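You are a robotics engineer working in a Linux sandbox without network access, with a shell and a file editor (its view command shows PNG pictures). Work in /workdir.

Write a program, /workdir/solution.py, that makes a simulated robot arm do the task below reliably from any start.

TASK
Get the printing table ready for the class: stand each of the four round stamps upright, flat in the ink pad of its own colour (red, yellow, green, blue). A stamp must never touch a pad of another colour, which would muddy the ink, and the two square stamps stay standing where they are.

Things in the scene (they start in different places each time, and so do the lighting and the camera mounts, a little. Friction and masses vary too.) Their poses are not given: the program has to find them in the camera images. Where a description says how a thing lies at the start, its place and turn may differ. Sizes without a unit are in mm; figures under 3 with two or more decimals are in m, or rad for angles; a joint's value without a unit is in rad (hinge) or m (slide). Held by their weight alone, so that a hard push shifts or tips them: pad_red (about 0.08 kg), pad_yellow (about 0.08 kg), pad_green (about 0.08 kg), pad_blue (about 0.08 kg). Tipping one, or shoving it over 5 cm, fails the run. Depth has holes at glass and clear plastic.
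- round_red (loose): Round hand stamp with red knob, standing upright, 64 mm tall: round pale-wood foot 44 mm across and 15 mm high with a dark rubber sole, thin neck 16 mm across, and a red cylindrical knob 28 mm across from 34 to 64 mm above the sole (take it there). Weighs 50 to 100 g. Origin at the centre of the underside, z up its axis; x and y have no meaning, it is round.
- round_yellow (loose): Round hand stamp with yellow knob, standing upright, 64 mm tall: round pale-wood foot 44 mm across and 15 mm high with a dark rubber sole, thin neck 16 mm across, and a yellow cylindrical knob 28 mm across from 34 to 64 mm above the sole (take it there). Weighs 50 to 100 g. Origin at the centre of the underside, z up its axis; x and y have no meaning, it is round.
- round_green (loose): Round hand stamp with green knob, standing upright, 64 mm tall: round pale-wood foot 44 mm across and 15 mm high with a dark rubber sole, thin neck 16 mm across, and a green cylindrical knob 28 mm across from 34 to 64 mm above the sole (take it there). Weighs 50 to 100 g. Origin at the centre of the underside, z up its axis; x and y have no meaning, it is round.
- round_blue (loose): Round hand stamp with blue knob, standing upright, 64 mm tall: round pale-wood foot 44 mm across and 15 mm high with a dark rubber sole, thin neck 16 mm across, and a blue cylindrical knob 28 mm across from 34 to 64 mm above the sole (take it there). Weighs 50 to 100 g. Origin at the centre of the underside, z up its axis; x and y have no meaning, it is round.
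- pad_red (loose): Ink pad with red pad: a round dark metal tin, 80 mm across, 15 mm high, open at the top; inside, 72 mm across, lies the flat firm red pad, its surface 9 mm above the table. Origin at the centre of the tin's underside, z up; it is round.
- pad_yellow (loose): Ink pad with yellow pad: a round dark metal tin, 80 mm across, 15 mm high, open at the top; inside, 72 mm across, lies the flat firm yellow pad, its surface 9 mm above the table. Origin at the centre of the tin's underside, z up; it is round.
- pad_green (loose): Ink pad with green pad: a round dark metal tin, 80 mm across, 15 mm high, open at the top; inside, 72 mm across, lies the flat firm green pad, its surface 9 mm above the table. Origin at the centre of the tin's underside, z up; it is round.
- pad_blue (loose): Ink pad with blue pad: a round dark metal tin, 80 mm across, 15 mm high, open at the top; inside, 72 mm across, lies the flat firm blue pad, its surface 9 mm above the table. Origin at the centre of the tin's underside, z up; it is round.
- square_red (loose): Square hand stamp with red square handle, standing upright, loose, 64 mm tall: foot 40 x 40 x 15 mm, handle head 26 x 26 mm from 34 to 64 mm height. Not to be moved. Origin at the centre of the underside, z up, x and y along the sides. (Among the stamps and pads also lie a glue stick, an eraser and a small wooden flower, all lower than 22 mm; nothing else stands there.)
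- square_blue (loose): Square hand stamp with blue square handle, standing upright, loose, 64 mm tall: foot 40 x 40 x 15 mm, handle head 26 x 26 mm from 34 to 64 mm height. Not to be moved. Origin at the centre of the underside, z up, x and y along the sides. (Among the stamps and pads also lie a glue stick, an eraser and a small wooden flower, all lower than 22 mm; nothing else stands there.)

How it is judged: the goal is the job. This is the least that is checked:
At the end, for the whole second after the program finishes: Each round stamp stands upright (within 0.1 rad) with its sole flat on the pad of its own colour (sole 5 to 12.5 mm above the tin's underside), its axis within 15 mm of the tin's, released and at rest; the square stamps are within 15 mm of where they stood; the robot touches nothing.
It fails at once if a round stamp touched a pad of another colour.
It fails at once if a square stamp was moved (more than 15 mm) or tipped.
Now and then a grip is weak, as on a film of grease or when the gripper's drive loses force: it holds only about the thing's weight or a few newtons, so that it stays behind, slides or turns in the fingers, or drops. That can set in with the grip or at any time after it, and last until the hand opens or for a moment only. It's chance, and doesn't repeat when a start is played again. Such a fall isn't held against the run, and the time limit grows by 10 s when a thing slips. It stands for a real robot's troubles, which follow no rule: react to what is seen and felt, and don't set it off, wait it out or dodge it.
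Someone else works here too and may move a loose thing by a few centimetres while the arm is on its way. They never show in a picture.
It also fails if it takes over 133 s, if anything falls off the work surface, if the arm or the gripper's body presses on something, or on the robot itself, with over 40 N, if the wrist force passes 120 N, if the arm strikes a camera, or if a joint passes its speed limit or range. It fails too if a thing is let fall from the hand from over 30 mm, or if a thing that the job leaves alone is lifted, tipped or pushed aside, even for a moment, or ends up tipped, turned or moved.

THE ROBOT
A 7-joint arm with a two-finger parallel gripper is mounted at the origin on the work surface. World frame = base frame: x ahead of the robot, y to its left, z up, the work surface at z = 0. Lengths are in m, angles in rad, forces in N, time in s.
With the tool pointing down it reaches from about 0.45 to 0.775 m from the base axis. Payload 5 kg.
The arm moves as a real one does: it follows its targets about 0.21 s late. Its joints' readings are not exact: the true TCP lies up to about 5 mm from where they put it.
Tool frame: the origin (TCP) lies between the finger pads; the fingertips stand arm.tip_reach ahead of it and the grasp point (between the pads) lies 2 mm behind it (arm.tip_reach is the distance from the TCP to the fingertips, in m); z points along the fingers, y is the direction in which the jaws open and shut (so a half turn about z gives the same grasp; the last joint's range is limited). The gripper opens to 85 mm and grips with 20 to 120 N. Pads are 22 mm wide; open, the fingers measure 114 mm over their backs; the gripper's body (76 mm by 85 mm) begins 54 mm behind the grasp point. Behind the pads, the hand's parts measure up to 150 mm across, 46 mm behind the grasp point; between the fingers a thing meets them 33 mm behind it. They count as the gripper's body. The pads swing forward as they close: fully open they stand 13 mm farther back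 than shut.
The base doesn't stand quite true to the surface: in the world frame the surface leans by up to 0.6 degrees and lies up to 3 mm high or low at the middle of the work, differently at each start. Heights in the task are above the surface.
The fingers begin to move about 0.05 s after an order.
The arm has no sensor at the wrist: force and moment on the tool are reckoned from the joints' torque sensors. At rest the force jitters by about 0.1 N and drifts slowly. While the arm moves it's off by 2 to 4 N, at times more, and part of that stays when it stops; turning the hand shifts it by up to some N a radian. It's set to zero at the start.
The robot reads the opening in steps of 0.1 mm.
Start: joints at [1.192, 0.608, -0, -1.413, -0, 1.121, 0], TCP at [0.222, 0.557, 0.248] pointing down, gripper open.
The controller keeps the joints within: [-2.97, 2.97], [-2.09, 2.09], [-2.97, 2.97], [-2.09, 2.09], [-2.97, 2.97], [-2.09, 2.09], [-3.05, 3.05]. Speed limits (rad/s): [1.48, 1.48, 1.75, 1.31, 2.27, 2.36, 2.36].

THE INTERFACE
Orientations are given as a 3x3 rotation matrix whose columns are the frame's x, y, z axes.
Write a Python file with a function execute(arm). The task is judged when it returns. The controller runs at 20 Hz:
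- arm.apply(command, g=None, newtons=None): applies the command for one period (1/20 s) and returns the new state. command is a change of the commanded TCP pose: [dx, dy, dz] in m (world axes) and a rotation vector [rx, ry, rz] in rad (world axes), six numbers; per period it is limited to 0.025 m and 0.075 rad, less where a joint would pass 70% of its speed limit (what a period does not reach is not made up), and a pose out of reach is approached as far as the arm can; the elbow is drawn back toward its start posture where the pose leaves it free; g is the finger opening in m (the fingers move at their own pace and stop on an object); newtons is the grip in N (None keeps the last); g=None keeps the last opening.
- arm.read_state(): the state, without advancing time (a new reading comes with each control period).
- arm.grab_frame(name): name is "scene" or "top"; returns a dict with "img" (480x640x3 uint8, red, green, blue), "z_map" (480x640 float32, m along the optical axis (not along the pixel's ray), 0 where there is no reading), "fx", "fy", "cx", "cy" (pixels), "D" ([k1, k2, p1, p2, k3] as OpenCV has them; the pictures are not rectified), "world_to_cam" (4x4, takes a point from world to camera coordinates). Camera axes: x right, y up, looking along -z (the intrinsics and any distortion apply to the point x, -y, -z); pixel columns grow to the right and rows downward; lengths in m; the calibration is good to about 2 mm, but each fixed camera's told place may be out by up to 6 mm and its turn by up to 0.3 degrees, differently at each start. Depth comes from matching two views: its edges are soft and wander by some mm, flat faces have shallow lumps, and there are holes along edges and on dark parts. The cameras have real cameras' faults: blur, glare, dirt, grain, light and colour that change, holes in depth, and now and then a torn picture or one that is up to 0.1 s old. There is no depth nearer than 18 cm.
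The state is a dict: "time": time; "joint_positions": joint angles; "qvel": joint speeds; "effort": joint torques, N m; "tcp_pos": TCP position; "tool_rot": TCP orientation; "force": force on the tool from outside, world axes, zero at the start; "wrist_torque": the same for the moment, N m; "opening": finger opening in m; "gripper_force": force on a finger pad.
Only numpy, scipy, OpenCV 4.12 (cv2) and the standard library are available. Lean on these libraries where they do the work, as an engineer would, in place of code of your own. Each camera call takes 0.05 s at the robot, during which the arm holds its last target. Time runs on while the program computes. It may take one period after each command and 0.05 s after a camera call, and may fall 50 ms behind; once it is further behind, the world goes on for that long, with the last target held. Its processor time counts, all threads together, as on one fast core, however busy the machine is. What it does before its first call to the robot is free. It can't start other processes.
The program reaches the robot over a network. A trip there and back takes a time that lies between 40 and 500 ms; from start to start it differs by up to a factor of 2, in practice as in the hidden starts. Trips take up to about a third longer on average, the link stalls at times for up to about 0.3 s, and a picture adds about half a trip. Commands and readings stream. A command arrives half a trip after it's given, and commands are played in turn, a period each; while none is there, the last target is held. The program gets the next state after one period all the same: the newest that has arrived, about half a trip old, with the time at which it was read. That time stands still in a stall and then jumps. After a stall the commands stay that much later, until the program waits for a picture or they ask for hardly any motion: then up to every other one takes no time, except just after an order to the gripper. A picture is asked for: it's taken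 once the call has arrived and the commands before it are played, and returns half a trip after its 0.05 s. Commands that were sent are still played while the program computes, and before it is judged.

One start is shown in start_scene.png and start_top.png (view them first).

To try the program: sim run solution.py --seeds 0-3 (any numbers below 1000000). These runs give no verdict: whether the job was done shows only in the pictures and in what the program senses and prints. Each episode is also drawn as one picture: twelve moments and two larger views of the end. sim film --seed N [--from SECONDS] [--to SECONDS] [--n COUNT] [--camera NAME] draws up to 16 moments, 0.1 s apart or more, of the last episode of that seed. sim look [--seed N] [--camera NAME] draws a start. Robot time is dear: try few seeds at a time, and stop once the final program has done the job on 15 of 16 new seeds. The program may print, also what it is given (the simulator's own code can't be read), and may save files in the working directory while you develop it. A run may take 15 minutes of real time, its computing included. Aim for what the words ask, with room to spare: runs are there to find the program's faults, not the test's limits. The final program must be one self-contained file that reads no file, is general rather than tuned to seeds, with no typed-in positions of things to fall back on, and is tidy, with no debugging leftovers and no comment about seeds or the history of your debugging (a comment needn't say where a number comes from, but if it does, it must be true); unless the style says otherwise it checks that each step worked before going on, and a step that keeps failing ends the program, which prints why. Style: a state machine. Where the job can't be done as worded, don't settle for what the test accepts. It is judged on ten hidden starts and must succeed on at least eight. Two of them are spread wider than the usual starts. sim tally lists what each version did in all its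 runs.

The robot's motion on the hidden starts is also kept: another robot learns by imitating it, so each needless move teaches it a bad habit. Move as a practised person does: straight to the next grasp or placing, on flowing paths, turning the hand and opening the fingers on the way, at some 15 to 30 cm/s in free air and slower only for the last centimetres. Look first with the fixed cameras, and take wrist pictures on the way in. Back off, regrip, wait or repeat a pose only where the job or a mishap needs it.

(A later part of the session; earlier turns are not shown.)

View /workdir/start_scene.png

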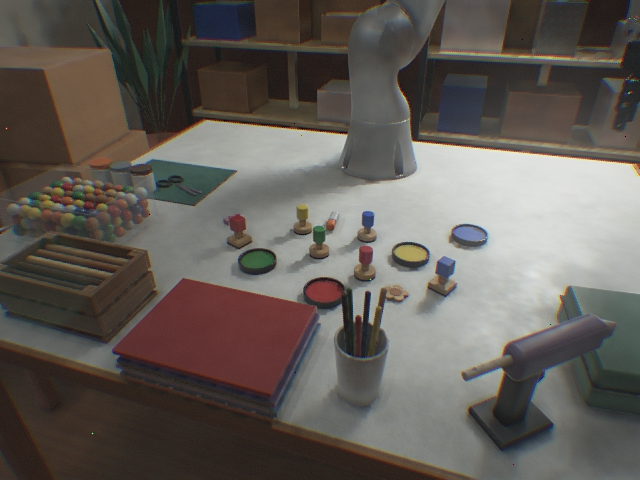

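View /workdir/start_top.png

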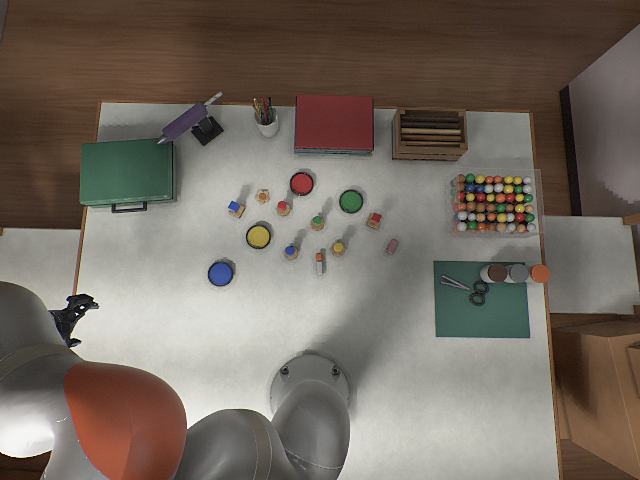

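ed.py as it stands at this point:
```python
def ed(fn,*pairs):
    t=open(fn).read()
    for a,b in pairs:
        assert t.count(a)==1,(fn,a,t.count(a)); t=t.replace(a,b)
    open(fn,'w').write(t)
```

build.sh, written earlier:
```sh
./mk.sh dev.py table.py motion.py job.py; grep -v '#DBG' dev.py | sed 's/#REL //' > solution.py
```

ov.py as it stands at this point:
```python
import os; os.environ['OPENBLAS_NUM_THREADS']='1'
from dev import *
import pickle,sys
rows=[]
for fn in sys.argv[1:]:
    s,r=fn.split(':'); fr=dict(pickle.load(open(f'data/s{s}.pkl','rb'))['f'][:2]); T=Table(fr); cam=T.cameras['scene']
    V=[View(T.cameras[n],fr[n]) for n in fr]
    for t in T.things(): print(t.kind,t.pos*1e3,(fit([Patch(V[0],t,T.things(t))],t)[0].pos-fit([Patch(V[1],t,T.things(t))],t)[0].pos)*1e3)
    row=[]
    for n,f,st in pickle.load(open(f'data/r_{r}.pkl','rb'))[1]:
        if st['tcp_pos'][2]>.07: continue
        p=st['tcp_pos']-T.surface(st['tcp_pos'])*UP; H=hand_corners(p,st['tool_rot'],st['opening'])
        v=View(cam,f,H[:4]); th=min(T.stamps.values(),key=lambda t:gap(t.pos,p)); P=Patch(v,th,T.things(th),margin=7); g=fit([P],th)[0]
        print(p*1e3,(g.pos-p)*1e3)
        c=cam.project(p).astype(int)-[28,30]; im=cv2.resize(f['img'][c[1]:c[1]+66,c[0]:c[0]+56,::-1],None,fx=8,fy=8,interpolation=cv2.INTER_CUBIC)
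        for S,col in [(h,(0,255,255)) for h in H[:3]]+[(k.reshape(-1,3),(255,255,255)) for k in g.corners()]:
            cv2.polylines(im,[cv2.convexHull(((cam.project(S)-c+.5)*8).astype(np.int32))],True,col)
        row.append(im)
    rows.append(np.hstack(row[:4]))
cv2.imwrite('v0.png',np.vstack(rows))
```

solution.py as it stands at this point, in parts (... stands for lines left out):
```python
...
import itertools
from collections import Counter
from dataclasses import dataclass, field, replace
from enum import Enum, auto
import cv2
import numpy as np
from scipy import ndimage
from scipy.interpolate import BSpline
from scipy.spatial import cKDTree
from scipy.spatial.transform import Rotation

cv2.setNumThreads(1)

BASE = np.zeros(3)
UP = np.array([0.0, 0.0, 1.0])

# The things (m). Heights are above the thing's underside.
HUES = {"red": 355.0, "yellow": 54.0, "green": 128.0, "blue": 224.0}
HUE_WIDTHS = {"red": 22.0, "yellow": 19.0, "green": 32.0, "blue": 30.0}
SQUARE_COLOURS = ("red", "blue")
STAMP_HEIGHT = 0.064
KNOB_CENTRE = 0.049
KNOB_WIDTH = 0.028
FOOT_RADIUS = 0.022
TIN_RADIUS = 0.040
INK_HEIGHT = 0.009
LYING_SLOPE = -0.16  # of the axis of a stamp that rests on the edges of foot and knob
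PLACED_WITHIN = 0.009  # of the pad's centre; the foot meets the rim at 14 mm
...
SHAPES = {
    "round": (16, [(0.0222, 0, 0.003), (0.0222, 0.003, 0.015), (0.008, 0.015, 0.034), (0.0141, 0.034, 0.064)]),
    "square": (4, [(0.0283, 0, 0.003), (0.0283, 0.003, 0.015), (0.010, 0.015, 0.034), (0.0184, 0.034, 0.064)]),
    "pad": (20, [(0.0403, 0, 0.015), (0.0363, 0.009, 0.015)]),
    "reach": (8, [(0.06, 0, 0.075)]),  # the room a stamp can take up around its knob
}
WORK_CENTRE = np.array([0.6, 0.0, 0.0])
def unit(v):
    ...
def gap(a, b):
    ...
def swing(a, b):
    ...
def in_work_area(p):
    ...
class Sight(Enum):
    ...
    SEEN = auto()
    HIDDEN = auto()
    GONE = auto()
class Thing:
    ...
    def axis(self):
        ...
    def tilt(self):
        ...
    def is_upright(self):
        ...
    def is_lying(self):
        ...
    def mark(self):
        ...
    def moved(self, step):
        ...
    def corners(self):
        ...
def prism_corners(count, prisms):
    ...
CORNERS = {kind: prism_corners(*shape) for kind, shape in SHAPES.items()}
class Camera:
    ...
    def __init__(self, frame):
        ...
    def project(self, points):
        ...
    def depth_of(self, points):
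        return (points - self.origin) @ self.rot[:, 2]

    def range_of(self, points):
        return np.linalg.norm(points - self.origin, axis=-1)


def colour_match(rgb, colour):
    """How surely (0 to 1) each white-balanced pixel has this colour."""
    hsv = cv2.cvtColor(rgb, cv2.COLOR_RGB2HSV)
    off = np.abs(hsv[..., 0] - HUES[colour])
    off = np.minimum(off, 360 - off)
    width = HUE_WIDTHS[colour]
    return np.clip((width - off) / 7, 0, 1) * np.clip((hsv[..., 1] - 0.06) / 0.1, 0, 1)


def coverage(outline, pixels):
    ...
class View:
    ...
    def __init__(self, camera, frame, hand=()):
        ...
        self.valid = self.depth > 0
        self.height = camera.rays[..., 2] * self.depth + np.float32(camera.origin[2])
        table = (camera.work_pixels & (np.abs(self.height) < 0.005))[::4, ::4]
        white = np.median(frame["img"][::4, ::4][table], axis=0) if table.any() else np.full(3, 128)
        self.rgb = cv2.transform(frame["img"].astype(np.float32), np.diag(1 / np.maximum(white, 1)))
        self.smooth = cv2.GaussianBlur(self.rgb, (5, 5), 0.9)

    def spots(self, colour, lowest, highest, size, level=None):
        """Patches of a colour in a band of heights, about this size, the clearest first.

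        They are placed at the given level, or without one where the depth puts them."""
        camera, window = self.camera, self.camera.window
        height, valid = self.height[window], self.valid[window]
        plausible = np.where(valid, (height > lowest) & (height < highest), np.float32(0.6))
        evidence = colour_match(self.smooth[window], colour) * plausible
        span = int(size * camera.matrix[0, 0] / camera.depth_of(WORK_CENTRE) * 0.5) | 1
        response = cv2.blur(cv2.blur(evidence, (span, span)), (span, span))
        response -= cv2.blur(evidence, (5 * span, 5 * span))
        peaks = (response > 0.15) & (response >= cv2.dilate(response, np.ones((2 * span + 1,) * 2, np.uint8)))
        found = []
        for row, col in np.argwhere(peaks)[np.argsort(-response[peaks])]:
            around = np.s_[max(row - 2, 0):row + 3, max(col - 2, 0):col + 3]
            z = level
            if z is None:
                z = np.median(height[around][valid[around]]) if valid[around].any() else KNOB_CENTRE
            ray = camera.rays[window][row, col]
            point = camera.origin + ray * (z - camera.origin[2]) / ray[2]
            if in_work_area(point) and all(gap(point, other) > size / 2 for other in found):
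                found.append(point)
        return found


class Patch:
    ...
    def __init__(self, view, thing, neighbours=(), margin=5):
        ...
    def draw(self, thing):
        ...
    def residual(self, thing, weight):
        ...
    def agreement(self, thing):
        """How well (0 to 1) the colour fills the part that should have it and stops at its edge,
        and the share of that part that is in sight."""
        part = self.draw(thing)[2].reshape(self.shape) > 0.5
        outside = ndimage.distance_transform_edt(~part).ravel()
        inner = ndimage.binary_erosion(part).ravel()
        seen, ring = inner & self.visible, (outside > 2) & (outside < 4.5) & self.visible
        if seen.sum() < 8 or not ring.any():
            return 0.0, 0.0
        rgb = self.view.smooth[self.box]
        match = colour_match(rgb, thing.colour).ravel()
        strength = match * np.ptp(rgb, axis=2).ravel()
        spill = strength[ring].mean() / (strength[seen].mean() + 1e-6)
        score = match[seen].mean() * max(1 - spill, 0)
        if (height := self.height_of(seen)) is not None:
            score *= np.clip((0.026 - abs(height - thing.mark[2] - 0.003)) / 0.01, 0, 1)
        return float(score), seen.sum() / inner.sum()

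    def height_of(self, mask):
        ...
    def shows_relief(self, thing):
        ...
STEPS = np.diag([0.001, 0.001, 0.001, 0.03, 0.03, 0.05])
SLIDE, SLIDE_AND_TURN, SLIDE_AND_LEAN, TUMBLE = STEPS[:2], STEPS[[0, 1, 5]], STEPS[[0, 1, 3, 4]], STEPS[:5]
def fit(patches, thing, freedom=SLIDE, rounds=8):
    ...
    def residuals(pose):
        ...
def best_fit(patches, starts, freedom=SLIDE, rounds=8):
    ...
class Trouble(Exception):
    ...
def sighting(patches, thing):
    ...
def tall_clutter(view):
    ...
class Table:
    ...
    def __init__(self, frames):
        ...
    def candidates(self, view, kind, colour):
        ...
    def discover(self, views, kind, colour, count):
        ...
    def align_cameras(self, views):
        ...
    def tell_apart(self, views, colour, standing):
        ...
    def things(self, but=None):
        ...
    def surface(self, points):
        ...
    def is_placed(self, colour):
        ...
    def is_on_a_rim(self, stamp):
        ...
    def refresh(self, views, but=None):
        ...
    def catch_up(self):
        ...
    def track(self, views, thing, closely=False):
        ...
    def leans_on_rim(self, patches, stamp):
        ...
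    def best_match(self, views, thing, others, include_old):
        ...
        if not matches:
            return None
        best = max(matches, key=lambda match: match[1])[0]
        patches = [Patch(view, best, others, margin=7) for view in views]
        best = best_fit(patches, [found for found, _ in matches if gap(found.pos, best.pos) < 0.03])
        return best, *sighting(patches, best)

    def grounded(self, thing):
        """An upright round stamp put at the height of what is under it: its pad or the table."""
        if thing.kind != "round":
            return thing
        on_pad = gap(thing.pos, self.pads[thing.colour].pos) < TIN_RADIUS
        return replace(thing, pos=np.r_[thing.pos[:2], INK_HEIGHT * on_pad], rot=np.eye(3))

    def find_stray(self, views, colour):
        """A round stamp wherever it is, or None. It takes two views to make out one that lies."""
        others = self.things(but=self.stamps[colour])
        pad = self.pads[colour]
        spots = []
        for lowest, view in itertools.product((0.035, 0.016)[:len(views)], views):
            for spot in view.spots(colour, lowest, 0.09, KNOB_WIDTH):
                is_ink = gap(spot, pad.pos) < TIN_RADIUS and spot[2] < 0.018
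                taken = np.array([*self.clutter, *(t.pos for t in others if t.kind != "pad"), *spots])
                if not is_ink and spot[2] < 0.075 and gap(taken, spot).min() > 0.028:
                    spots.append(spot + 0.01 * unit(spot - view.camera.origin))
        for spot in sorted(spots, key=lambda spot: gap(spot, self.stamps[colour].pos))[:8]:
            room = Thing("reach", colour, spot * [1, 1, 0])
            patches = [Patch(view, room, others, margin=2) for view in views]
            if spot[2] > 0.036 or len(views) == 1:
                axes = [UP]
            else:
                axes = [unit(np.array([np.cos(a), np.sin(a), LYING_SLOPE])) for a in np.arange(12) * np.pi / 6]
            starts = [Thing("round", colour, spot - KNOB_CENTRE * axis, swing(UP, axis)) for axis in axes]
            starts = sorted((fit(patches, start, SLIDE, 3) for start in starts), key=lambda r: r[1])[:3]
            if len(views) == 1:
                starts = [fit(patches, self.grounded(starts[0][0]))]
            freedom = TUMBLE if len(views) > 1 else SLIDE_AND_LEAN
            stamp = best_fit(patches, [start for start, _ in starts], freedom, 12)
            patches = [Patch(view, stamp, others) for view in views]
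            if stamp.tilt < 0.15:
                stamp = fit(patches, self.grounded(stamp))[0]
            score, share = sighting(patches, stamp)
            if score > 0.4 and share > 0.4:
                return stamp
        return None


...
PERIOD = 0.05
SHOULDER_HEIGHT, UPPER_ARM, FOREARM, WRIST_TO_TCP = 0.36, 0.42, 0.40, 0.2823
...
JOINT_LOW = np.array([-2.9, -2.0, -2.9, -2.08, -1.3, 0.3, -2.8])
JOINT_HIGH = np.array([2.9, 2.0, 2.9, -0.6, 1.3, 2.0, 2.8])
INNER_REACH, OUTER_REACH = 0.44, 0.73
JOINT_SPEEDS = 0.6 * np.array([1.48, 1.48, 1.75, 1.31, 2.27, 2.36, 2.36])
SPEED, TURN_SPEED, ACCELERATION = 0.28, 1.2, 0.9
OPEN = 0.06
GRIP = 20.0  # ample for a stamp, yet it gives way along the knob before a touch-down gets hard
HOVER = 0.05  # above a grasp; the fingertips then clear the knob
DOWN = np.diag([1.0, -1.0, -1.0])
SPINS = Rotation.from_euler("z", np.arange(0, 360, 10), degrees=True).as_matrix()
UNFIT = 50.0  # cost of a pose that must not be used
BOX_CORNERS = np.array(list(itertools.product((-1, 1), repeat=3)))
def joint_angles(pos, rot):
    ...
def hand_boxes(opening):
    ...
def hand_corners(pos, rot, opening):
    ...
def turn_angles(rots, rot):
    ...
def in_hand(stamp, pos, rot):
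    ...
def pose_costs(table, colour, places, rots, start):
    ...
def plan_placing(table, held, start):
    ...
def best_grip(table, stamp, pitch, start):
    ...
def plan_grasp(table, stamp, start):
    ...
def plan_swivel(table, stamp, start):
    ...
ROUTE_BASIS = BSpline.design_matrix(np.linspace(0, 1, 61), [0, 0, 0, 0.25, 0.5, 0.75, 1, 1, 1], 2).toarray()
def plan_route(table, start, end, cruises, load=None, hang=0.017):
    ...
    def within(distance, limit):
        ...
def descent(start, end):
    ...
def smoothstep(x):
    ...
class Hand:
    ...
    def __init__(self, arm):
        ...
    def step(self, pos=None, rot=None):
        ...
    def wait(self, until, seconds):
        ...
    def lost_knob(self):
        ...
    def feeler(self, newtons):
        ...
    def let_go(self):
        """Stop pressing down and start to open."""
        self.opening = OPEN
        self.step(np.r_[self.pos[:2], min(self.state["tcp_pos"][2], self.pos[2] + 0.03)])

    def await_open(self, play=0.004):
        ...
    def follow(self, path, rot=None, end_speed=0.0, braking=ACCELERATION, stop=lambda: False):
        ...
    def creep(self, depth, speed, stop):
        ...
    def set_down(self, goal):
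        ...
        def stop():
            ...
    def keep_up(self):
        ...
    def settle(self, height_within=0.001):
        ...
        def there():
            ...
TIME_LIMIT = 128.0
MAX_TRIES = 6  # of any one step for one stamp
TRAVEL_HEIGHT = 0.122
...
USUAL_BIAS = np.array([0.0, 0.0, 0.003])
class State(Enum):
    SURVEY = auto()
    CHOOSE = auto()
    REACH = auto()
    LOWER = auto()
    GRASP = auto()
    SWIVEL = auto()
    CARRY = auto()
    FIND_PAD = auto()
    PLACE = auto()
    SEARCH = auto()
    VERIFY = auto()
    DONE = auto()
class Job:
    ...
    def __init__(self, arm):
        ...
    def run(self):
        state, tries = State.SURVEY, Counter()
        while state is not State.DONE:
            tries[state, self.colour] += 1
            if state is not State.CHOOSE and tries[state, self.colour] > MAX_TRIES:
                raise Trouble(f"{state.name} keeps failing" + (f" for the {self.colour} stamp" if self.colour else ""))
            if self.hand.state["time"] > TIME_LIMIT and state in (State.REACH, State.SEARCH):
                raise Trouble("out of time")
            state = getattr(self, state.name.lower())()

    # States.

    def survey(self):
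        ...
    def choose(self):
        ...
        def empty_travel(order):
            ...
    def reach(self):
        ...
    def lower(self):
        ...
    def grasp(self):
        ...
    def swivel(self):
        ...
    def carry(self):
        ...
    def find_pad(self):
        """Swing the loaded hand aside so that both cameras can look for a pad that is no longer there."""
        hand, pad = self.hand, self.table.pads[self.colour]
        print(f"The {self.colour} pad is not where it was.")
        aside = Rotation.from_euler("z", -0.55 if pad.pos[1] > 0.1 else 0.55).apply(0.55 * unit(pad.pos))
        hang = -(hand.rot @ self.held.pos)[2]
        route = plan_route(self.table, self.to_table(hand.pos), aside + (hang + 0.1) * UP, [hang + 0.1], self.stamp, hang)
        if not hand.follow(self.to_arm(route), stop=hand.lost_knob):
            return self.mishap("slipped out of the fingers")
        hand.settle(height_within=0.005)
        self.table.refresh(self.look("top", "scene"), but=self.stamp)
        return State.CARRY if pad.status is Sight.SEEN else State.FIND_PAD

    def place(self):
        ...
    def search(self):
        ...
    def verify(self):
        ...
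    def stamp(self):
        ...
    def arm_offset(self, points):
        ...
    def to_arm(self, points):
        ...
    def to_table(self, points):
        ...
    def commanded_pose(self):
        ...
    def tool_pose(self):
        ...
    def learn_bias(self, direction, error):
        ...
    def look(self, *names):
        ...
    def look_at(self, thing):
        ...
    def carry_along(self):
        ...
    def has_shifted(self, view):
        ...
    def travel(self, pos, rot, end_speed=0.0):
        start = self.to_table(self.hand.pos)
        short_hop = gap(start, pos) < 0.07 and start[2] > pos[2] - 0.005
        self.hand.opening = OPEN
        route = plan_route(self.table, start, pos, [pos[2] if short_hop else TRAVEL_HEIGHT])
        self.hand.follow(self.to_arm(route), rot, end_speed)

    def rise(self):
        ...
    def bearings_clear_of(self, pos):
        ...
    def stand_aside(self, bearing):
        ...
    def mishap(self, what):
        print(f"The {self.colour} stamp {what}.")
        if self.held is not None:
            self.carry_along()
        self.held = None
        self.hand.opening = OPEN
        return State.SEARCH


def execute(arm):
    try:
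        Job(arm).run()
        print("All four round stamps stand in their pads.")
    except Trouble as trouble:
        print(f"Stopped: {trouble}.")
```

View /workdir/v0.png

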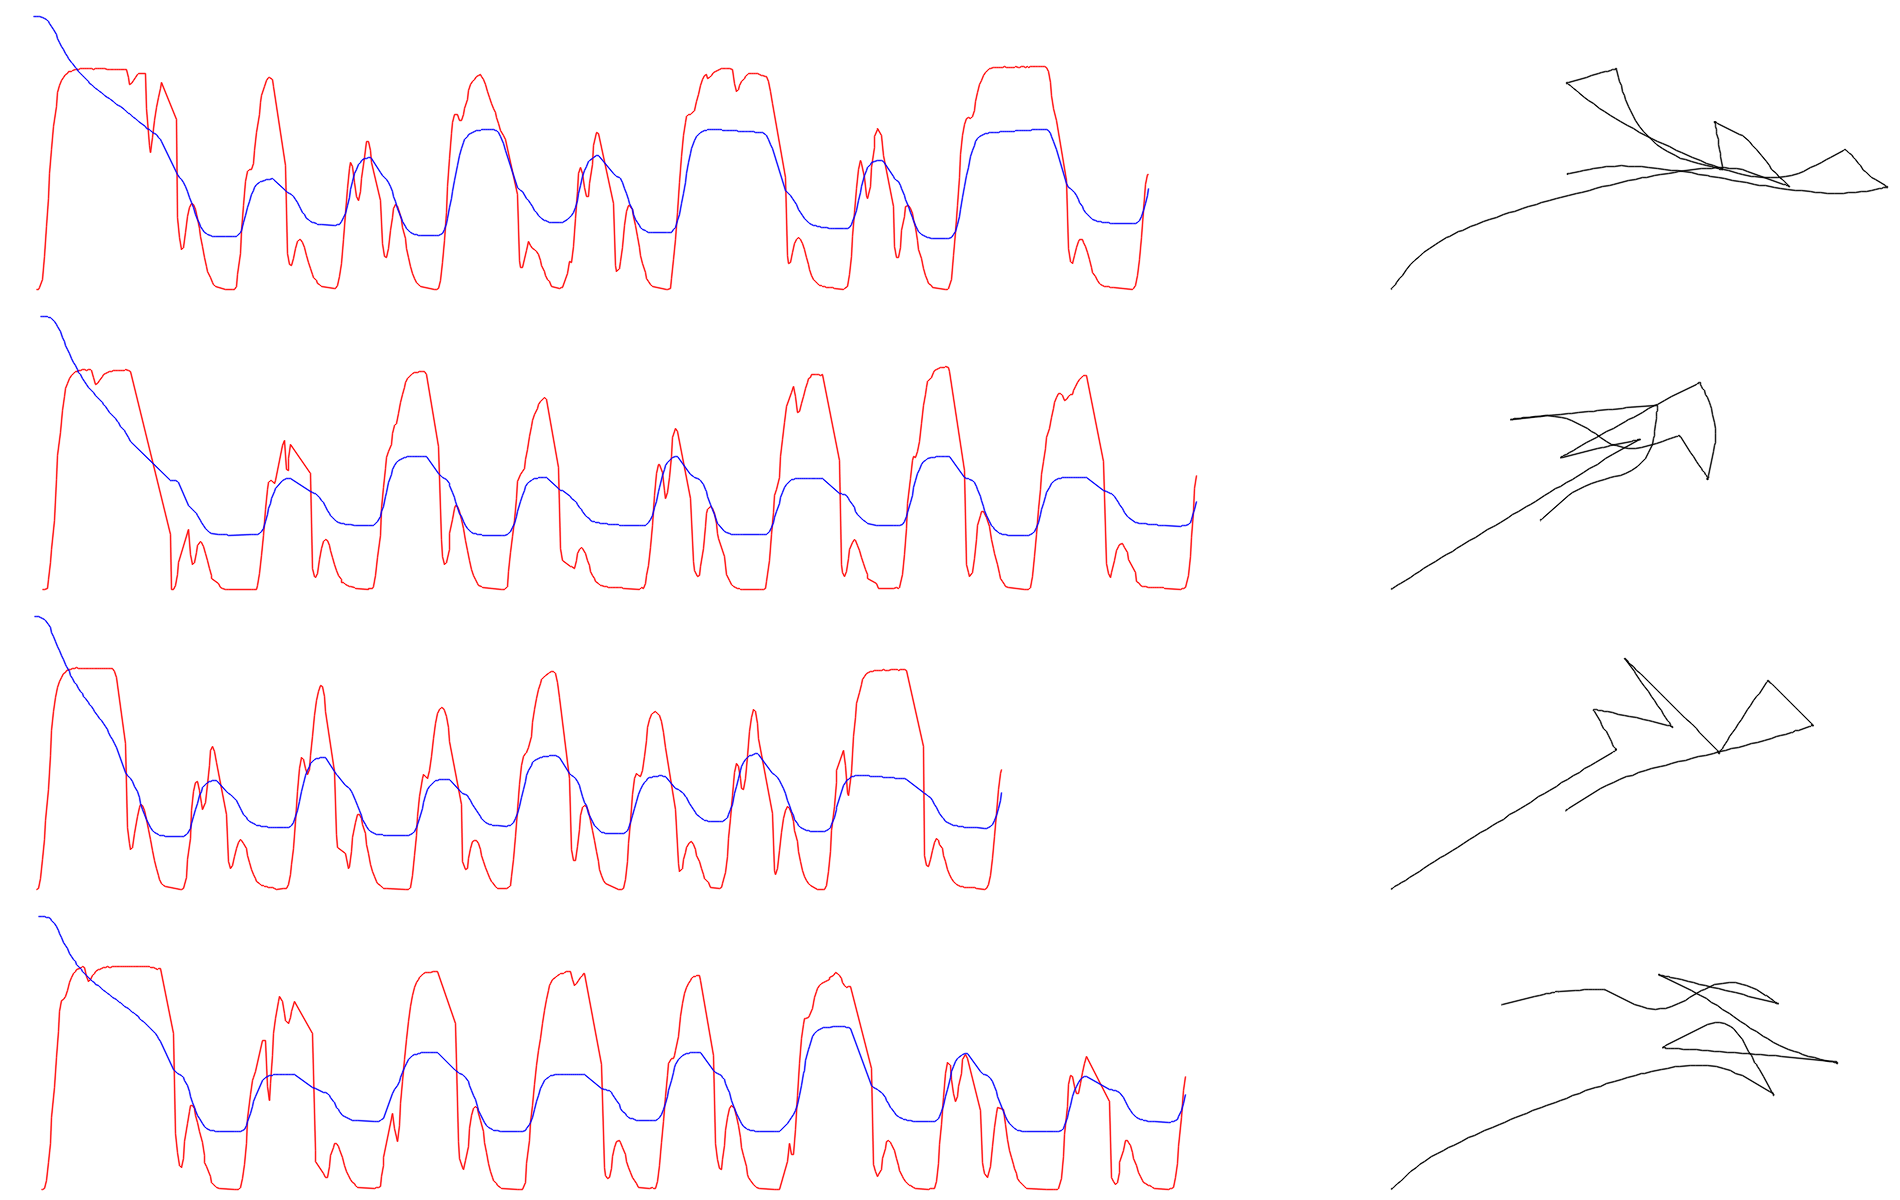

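```bash
cd /workdir; cat > t5.py <<'E'
import os; os.environ['OPENBLAS_NUM_THREADS']='1'
from dev import *
import pickle
H={c:[] for c in HUES}; low=[]
for s in range(36):
    fr=dict(pickle.load(open(f'data/s{s}.pkl','rb'))['f'][:2]); T=Table(fr)
    for n in fr:
        v=View(T.cameras[n],fr[n]); hsv=cv2.cvtColor(v.smooth,cv2.COLOR_RGB2HSV)
        for t in T.things():
            a=Patch(v,t,T.things(t)).agreement(t); u=v.camera.project(t.mark).round().astype(int); h=hsv[u[1],u[0]]
            if a[1]>.9: H[t.colour].append((h[0]-HUES[t.colour]+180)%360-180)
            if a[0]<.6: print(s,n,t.kind,t.colour,'%.2f %.2f'%a,'hue %.0f sat %.2f'%(h[0],h[1]))
for c in H: print(c,np.percentile(H[c],[0,2,50,98,100]))
E
python3 t5.py; python3 - <<'E'
import pickle,cv2,numpy as np
F=[f for c,f,s in pickle.load(open('data/r_da42a1.pkl','rb'))[1] if c=='scene']
cv2.imwrite('v0.png',cv2.resize(np.hstack([F[i]['img'][150:340,190:510,::-1] for i in (0,-1)]),None,fx=3,fy=3))
E
```

View /workdir/v0.png

```text
0 top round green 0.60 1.00 hue 141 sat 0.13
19 scene round green 0.52 1.00 hue 130 sat 0.34
21 scene round red 0.44 1.00 hue 327 sat 0.31
21 scene round yellow 0.55 1.00 hue 39 sat 0.51
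22 scene round red 0.32 1.00 hue 23 sat 0.55
red [-27.5  -2.    4.8  11.5  27.7]
yellow [-14.7 -13.   -5.1   4.7   5.4]
green [-22.3 -12.2   5.   12.7  16.7]
blue [-3.1 -2.1  1.5 10.7 22.8]
```

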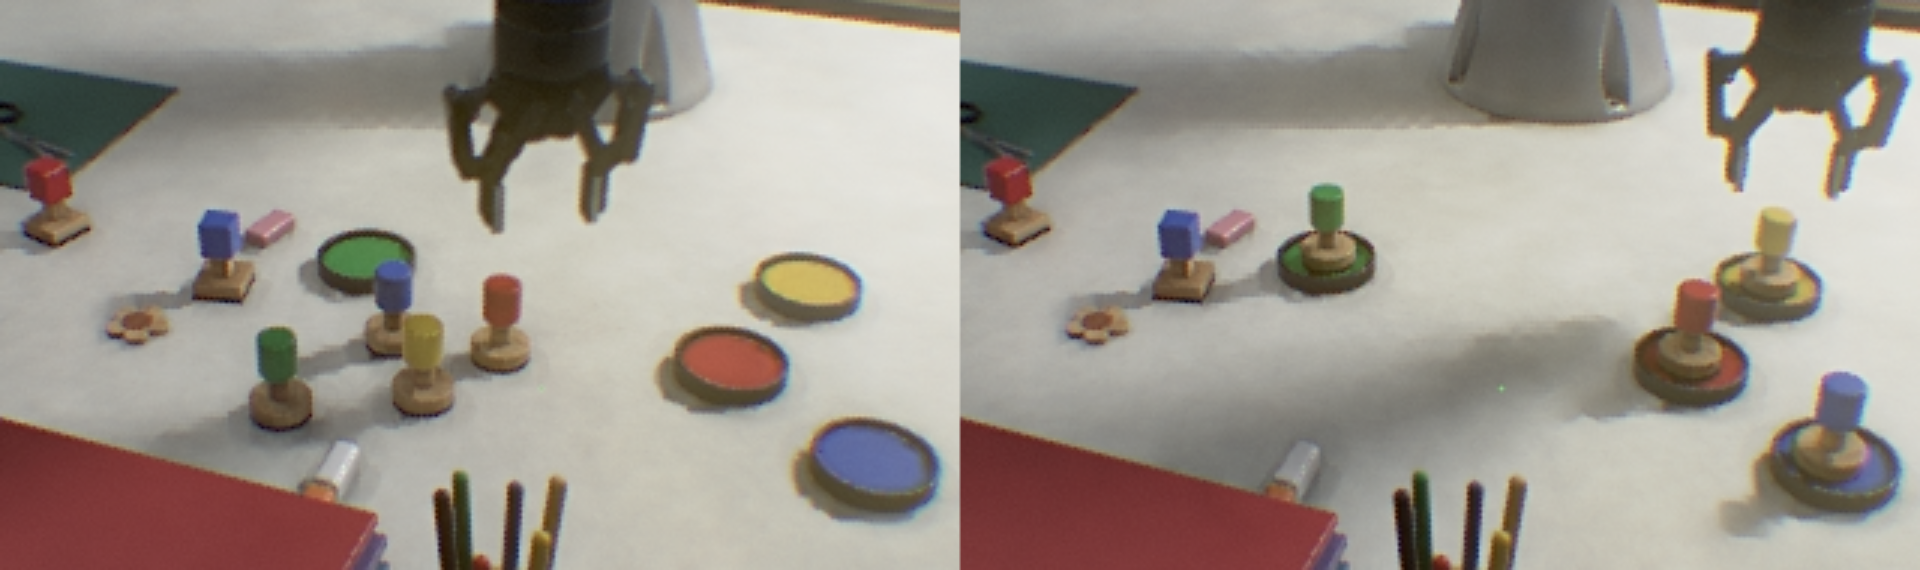

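```bash
cd /workdir; python3 - <<'E'
from ed import ed
ed('vision.py',("def colour_match(rgb, colour):","def colour_match(rgb, colour, slack=0.0):"),("width = HUE_WIDTHS[colour]","width = HUE_WIDTHS[colour] + slack"),
('''        match = colour_match(rgb, thing.colour).ravel()
        strength = match * np.ptp(rgb, axis=2).ravel()
        spill = strength[ring].mean() / (strength[seen].mean() + 1e-6)
''','''        chroma = np.ptp(rgb, axis=2).ravel()
        match = colour_match(rgb, thing.colour, 0.0 if thing.is_lying else GLARE_SLACK).ravel()
        spill = (colour_match(rgb, thing.colour).ravel() * chroma)[ring].mean() / ((match * chroma)[seen].mean() + 1e-6)
'''),
("SQUARE_COLOURS =","GLARE_SLACK = 10.0  # degrees of hue allowed on top for tinted glare\nSQUARE_COLOURS ="),
("# The things (m). Heights are above the thing's underside.","# The things. Hues are in degrees, lengths in m, heights above the thing's underside."),
('''    def spots(self''','''    def shows_wood(self, point):
        pixel = cv2.getRectSubPix(self.smooth, (1, 1), tuple(self.camera.project(point)))
        hue, saturation, _ = cv2.cvtColor(pixel, cv2.COLOR_RGB2HSV)[0, 0]
        return 10 < hue < 50 and saturation > 0.12

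    def spots(self'''))
ed('table.py',('''            if score > 0.4 and share > 0.4:
''','''            has_foot = not stamp.is_lying or any(view.shows_wood(stamp.pos + 0.009 * stamp.axis) for view in views)
            if score > 0.4 and share > 0.4 and has_foot:
'''),
('''    def grounded(self, thing):
        """An upright round stamp put at the height of what is under it: its pad or the table."""
        if thing.kind != "round":
            return thing
        on_pad = gap(thing.pos, self.pads[thing.colour].pos) < TIN_RADIUS
        return replace(thing, pos=np.r_[thing.pos[:2], INK_HEIGHT * on_pad], rot=np.eye(3))
''','''    def grounded(self, stamp):
        """The stamp stood upright on what is under it: its pad or the table."""
        on_pad = gap(stamp.pos, self.pads[stamp.colour].pos) < TIN_RADIUS
        return replace(stamp, pos=np.r_[stamp.pos[:2], INK_HEIGHT * on_pad], rot=np.eye(3))
'''))
ed('motion.py',('''        self.step(np.r_[self.pos[:2], min(self.state["tcp_pos"][2], self.pos[2] + 0.03)])''','''        self.step(self.pos + np.clip(self.state["tcp_pos"][2] - self.pos[2], 0, 0.015) * UP)'''))
ed('job.py',("        self.hand.opening = OPEN\n        return State.SEARCH","        self.hand.let_go()\n        return State.SEARCH"),
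('''        route = plan_route(self.table, self.to_table(hand.pos), aside + (hang + 0.1) * UP, [hang + 0.1], self.stamp, hang)
''','''        aside[2] = hang + 0.1
        route = plan_route(self.table, self.to_table(hand.pos), aside, [aside[2]], self.stamp, hang)
'''),
('''            state = getattr(self, state.name.lower())()
''','''            state = getattr(self, state.name.lower())()
        worst = max(gap(self.table.stamps[colour].pos, self.table.pads[colour].pos) for colour in HUES)
        print(f"All four round stamps stand in their pads, at most {1000 * worst:.0f} mm off centre.")
'''),
('''        print("All four round stamps stand in their pads.")
''',''))
E
bash build.sh; awk 'length>120{print FILENAME": "FNR}' solution.py; grep -n "dbg\|LOG\|TRACE\|FRAMES\|seed\|open(\|pickle" solution.py; python3 t2.py | grep -v "cert 0.[2-9]. \[\]" | head -5
python3 - <<'E'
from dev import *
import pickle
for s,r in ((13,'faa570'),(15,'8b2def'),(14,'6a020b'),(11,'0769bc')):
    T=Table(dict(pickle.load(open(f'data/s{s}.pkl','rb'))['f'][:2])); F=pickle.load(open(f'data/r_{r}.pkl','rb'))[1]; i=[f[0] for f in F].index('top')
    t=T.find_stray([View(T.cameras[n],f) for n,f,_ in F[i:i+2]],{13:'red',15:'blue',14:'yellow',11:'green'}[s]); print(s,t and t.tilt)
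E
sim run solution.py --seeds 100-107
```

```text
802:    def await_open(self, play=0.004):
1010:            hand.await_open(play=0.01)
1036:        hand.await_open()
1094:        hand.await_open()
16 0.74s cert 0.41 [('round', 'green', array([0.79, 0.35, 0.03]))] [-0.11 -0.19] [0.06 0.13] [0.12 0.12] [-0.11 -0.06]
19 0.69s cert 0.64 [('round', 'green', array([0.74, 0.36, 0.04]))] [0.1  0.28] [-0.08 -0.21] [0.21 0.18] [-0.12 -0.13]
[-2.19 -0.61 -0.82 -0.09  0.99 -0.12  0.26 -0.28]
[5.94 4.56 5.85 5.61 4.12 5.97 5.45 3.78]
[11.86 10.74 11.23 11.47  9.64 10.88 11.72  8.77]
  stray [611.9 340.9  20.7] [645.4 305.3  24.9] [-72.7  66.7 -16.4] 1.735100349989188 (0.9504550711515537, 1.0)
13 1.735100349989188
  stray [644.9 266.6  18. ] [621.8 311.6  19.3] [ 48.4 -87.   -9.7] 1.667457215387965 (0.9838016180559322, 1.0)
15 1.667457215387965
  stray [ 464.1 -268.5   17.6] [ 448.  -310.3   23.9] [ 45.1  88.1 -14.2] 1.7134972787110738 (0.9525185829219218, 1.0)
14 1.7134972787110738
  stray [ 654.2 -204.4   18. ] [ 646.2 -250.7   22.6] [  2.   98.8 -15.1] 1.7222849938870248 (0.960607525219919, 1.0)
11 1.7222849938870248
seed 100: ran (28.72 s, 1.23 s of it while the program computed)
  peaks (forces smoothed over 0.04 s; joint_speed as a share of its limit): {'wrist_N': 20.89, 'joint_speed': 0.54}
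  printed:
    All four round stamps stand in their pads, at most 5 mm off centre.
seed 101: ran (29.62 s, 1.43 s of it while the program computed)
  peaks (forces smoothed over 0.04 s; joint_speed as a share of its limit): {'wrist_N': 32.01, 'joint_speed': 0.55}
  printed:
    All four round stamps stand in their pads, at most 2 mm off centre.
seed 102: ran (29.58 s, 1.39 s of it while the program computed)
  peaks (forces smoothed over 0.04 s; joint_speed as a share of its limit): {'wrist_N': 31.03, 'joint_speed': 0.55}; upsets: ['round_red was moved 26 mm at 6.1 s']
  printed:
    All four round stamps stand in their pads, at most 3 mm off centre.
seed 103: ran (29.81 s, 1.95 s of it while the program computed)
  peaks (forces smoothed over 0.04 s; joint_speed as a share of its limit): {'wrist_N': 29.17, 'joint_speed': 0.58}; upsets: ['round_red was moved 18 mm at 4.3 s']
  printed:
    Looking again: cannot tell round from square.
    All four round stamps stand in their pads, at most 5 mm off centre.
seed 104: ran (31.92 s, 1.4 s of it while the program computed)
  peaks (forces smoothed over 0.04 s; joint_speed as a share of its limit): {'wrist_N': 37.09, 'joint_speed': 0.59}
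  printed:
    All four round stamps stand in their pads, at most 6 mm off centre.
seed 105: ran (32.3 s, 1.5 s of it while the program computed)
  peaks (forces smoothed over 0.04 s; joint_speed as a share of its limit): {'wrist_N': 38.65, 'joint_speed': 0.55}; upsets: ['round_red was moved 29 mm at 2.7 s']
  printed:
    The red stamp has been moved.
    All four round stamps stand in their pads, at most 4 mm off centre.
seed 106: ran (32.01 s, 1.56 s of it while the program computed)
  peaks (forces smoothed over 0.04 s; joint_speed as a share of its limit): {'wrist_N': 42.2, 'joint_speed': 0.58}
  printed:
    The red stamp slipped out of the fingers.
    All four round stamps stand in their pads, at most 4 mm off centre.
seed 107: ran (33.28 s, 1.52 s of it while the program computed)
  peaks (forces smoothed over 0.04 s; joint_speed as a share of its limit): {'wrist_N': 32.61, 'joint_speed': 0.59}
  printed:
    The green stamp slipped out of the fingers.
    All four round stamps stand in their pads, at most 4 mm off centre.
seed 100 drawn, picture: /workdir/pics/film_68_100.png
seed 101 drawn, picture: /workdir/pics/film_68_101.png
seed 102 drawn, picture: /workdir/pics/film_68_102.png
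seed 103 drawn, picture: /workdir/pics/film_68_103.png
seed 104 drawn, picture: /workdir/pics/film_68_104.png
seed 105 drawn, picture: /workdir/pics/film_68_105.png
seed 106 drawn, picture: /workdir/pics/film_68_106.png
seed 107 drawn, picture: /workdir/pics/film_68_107.png
8 run
```

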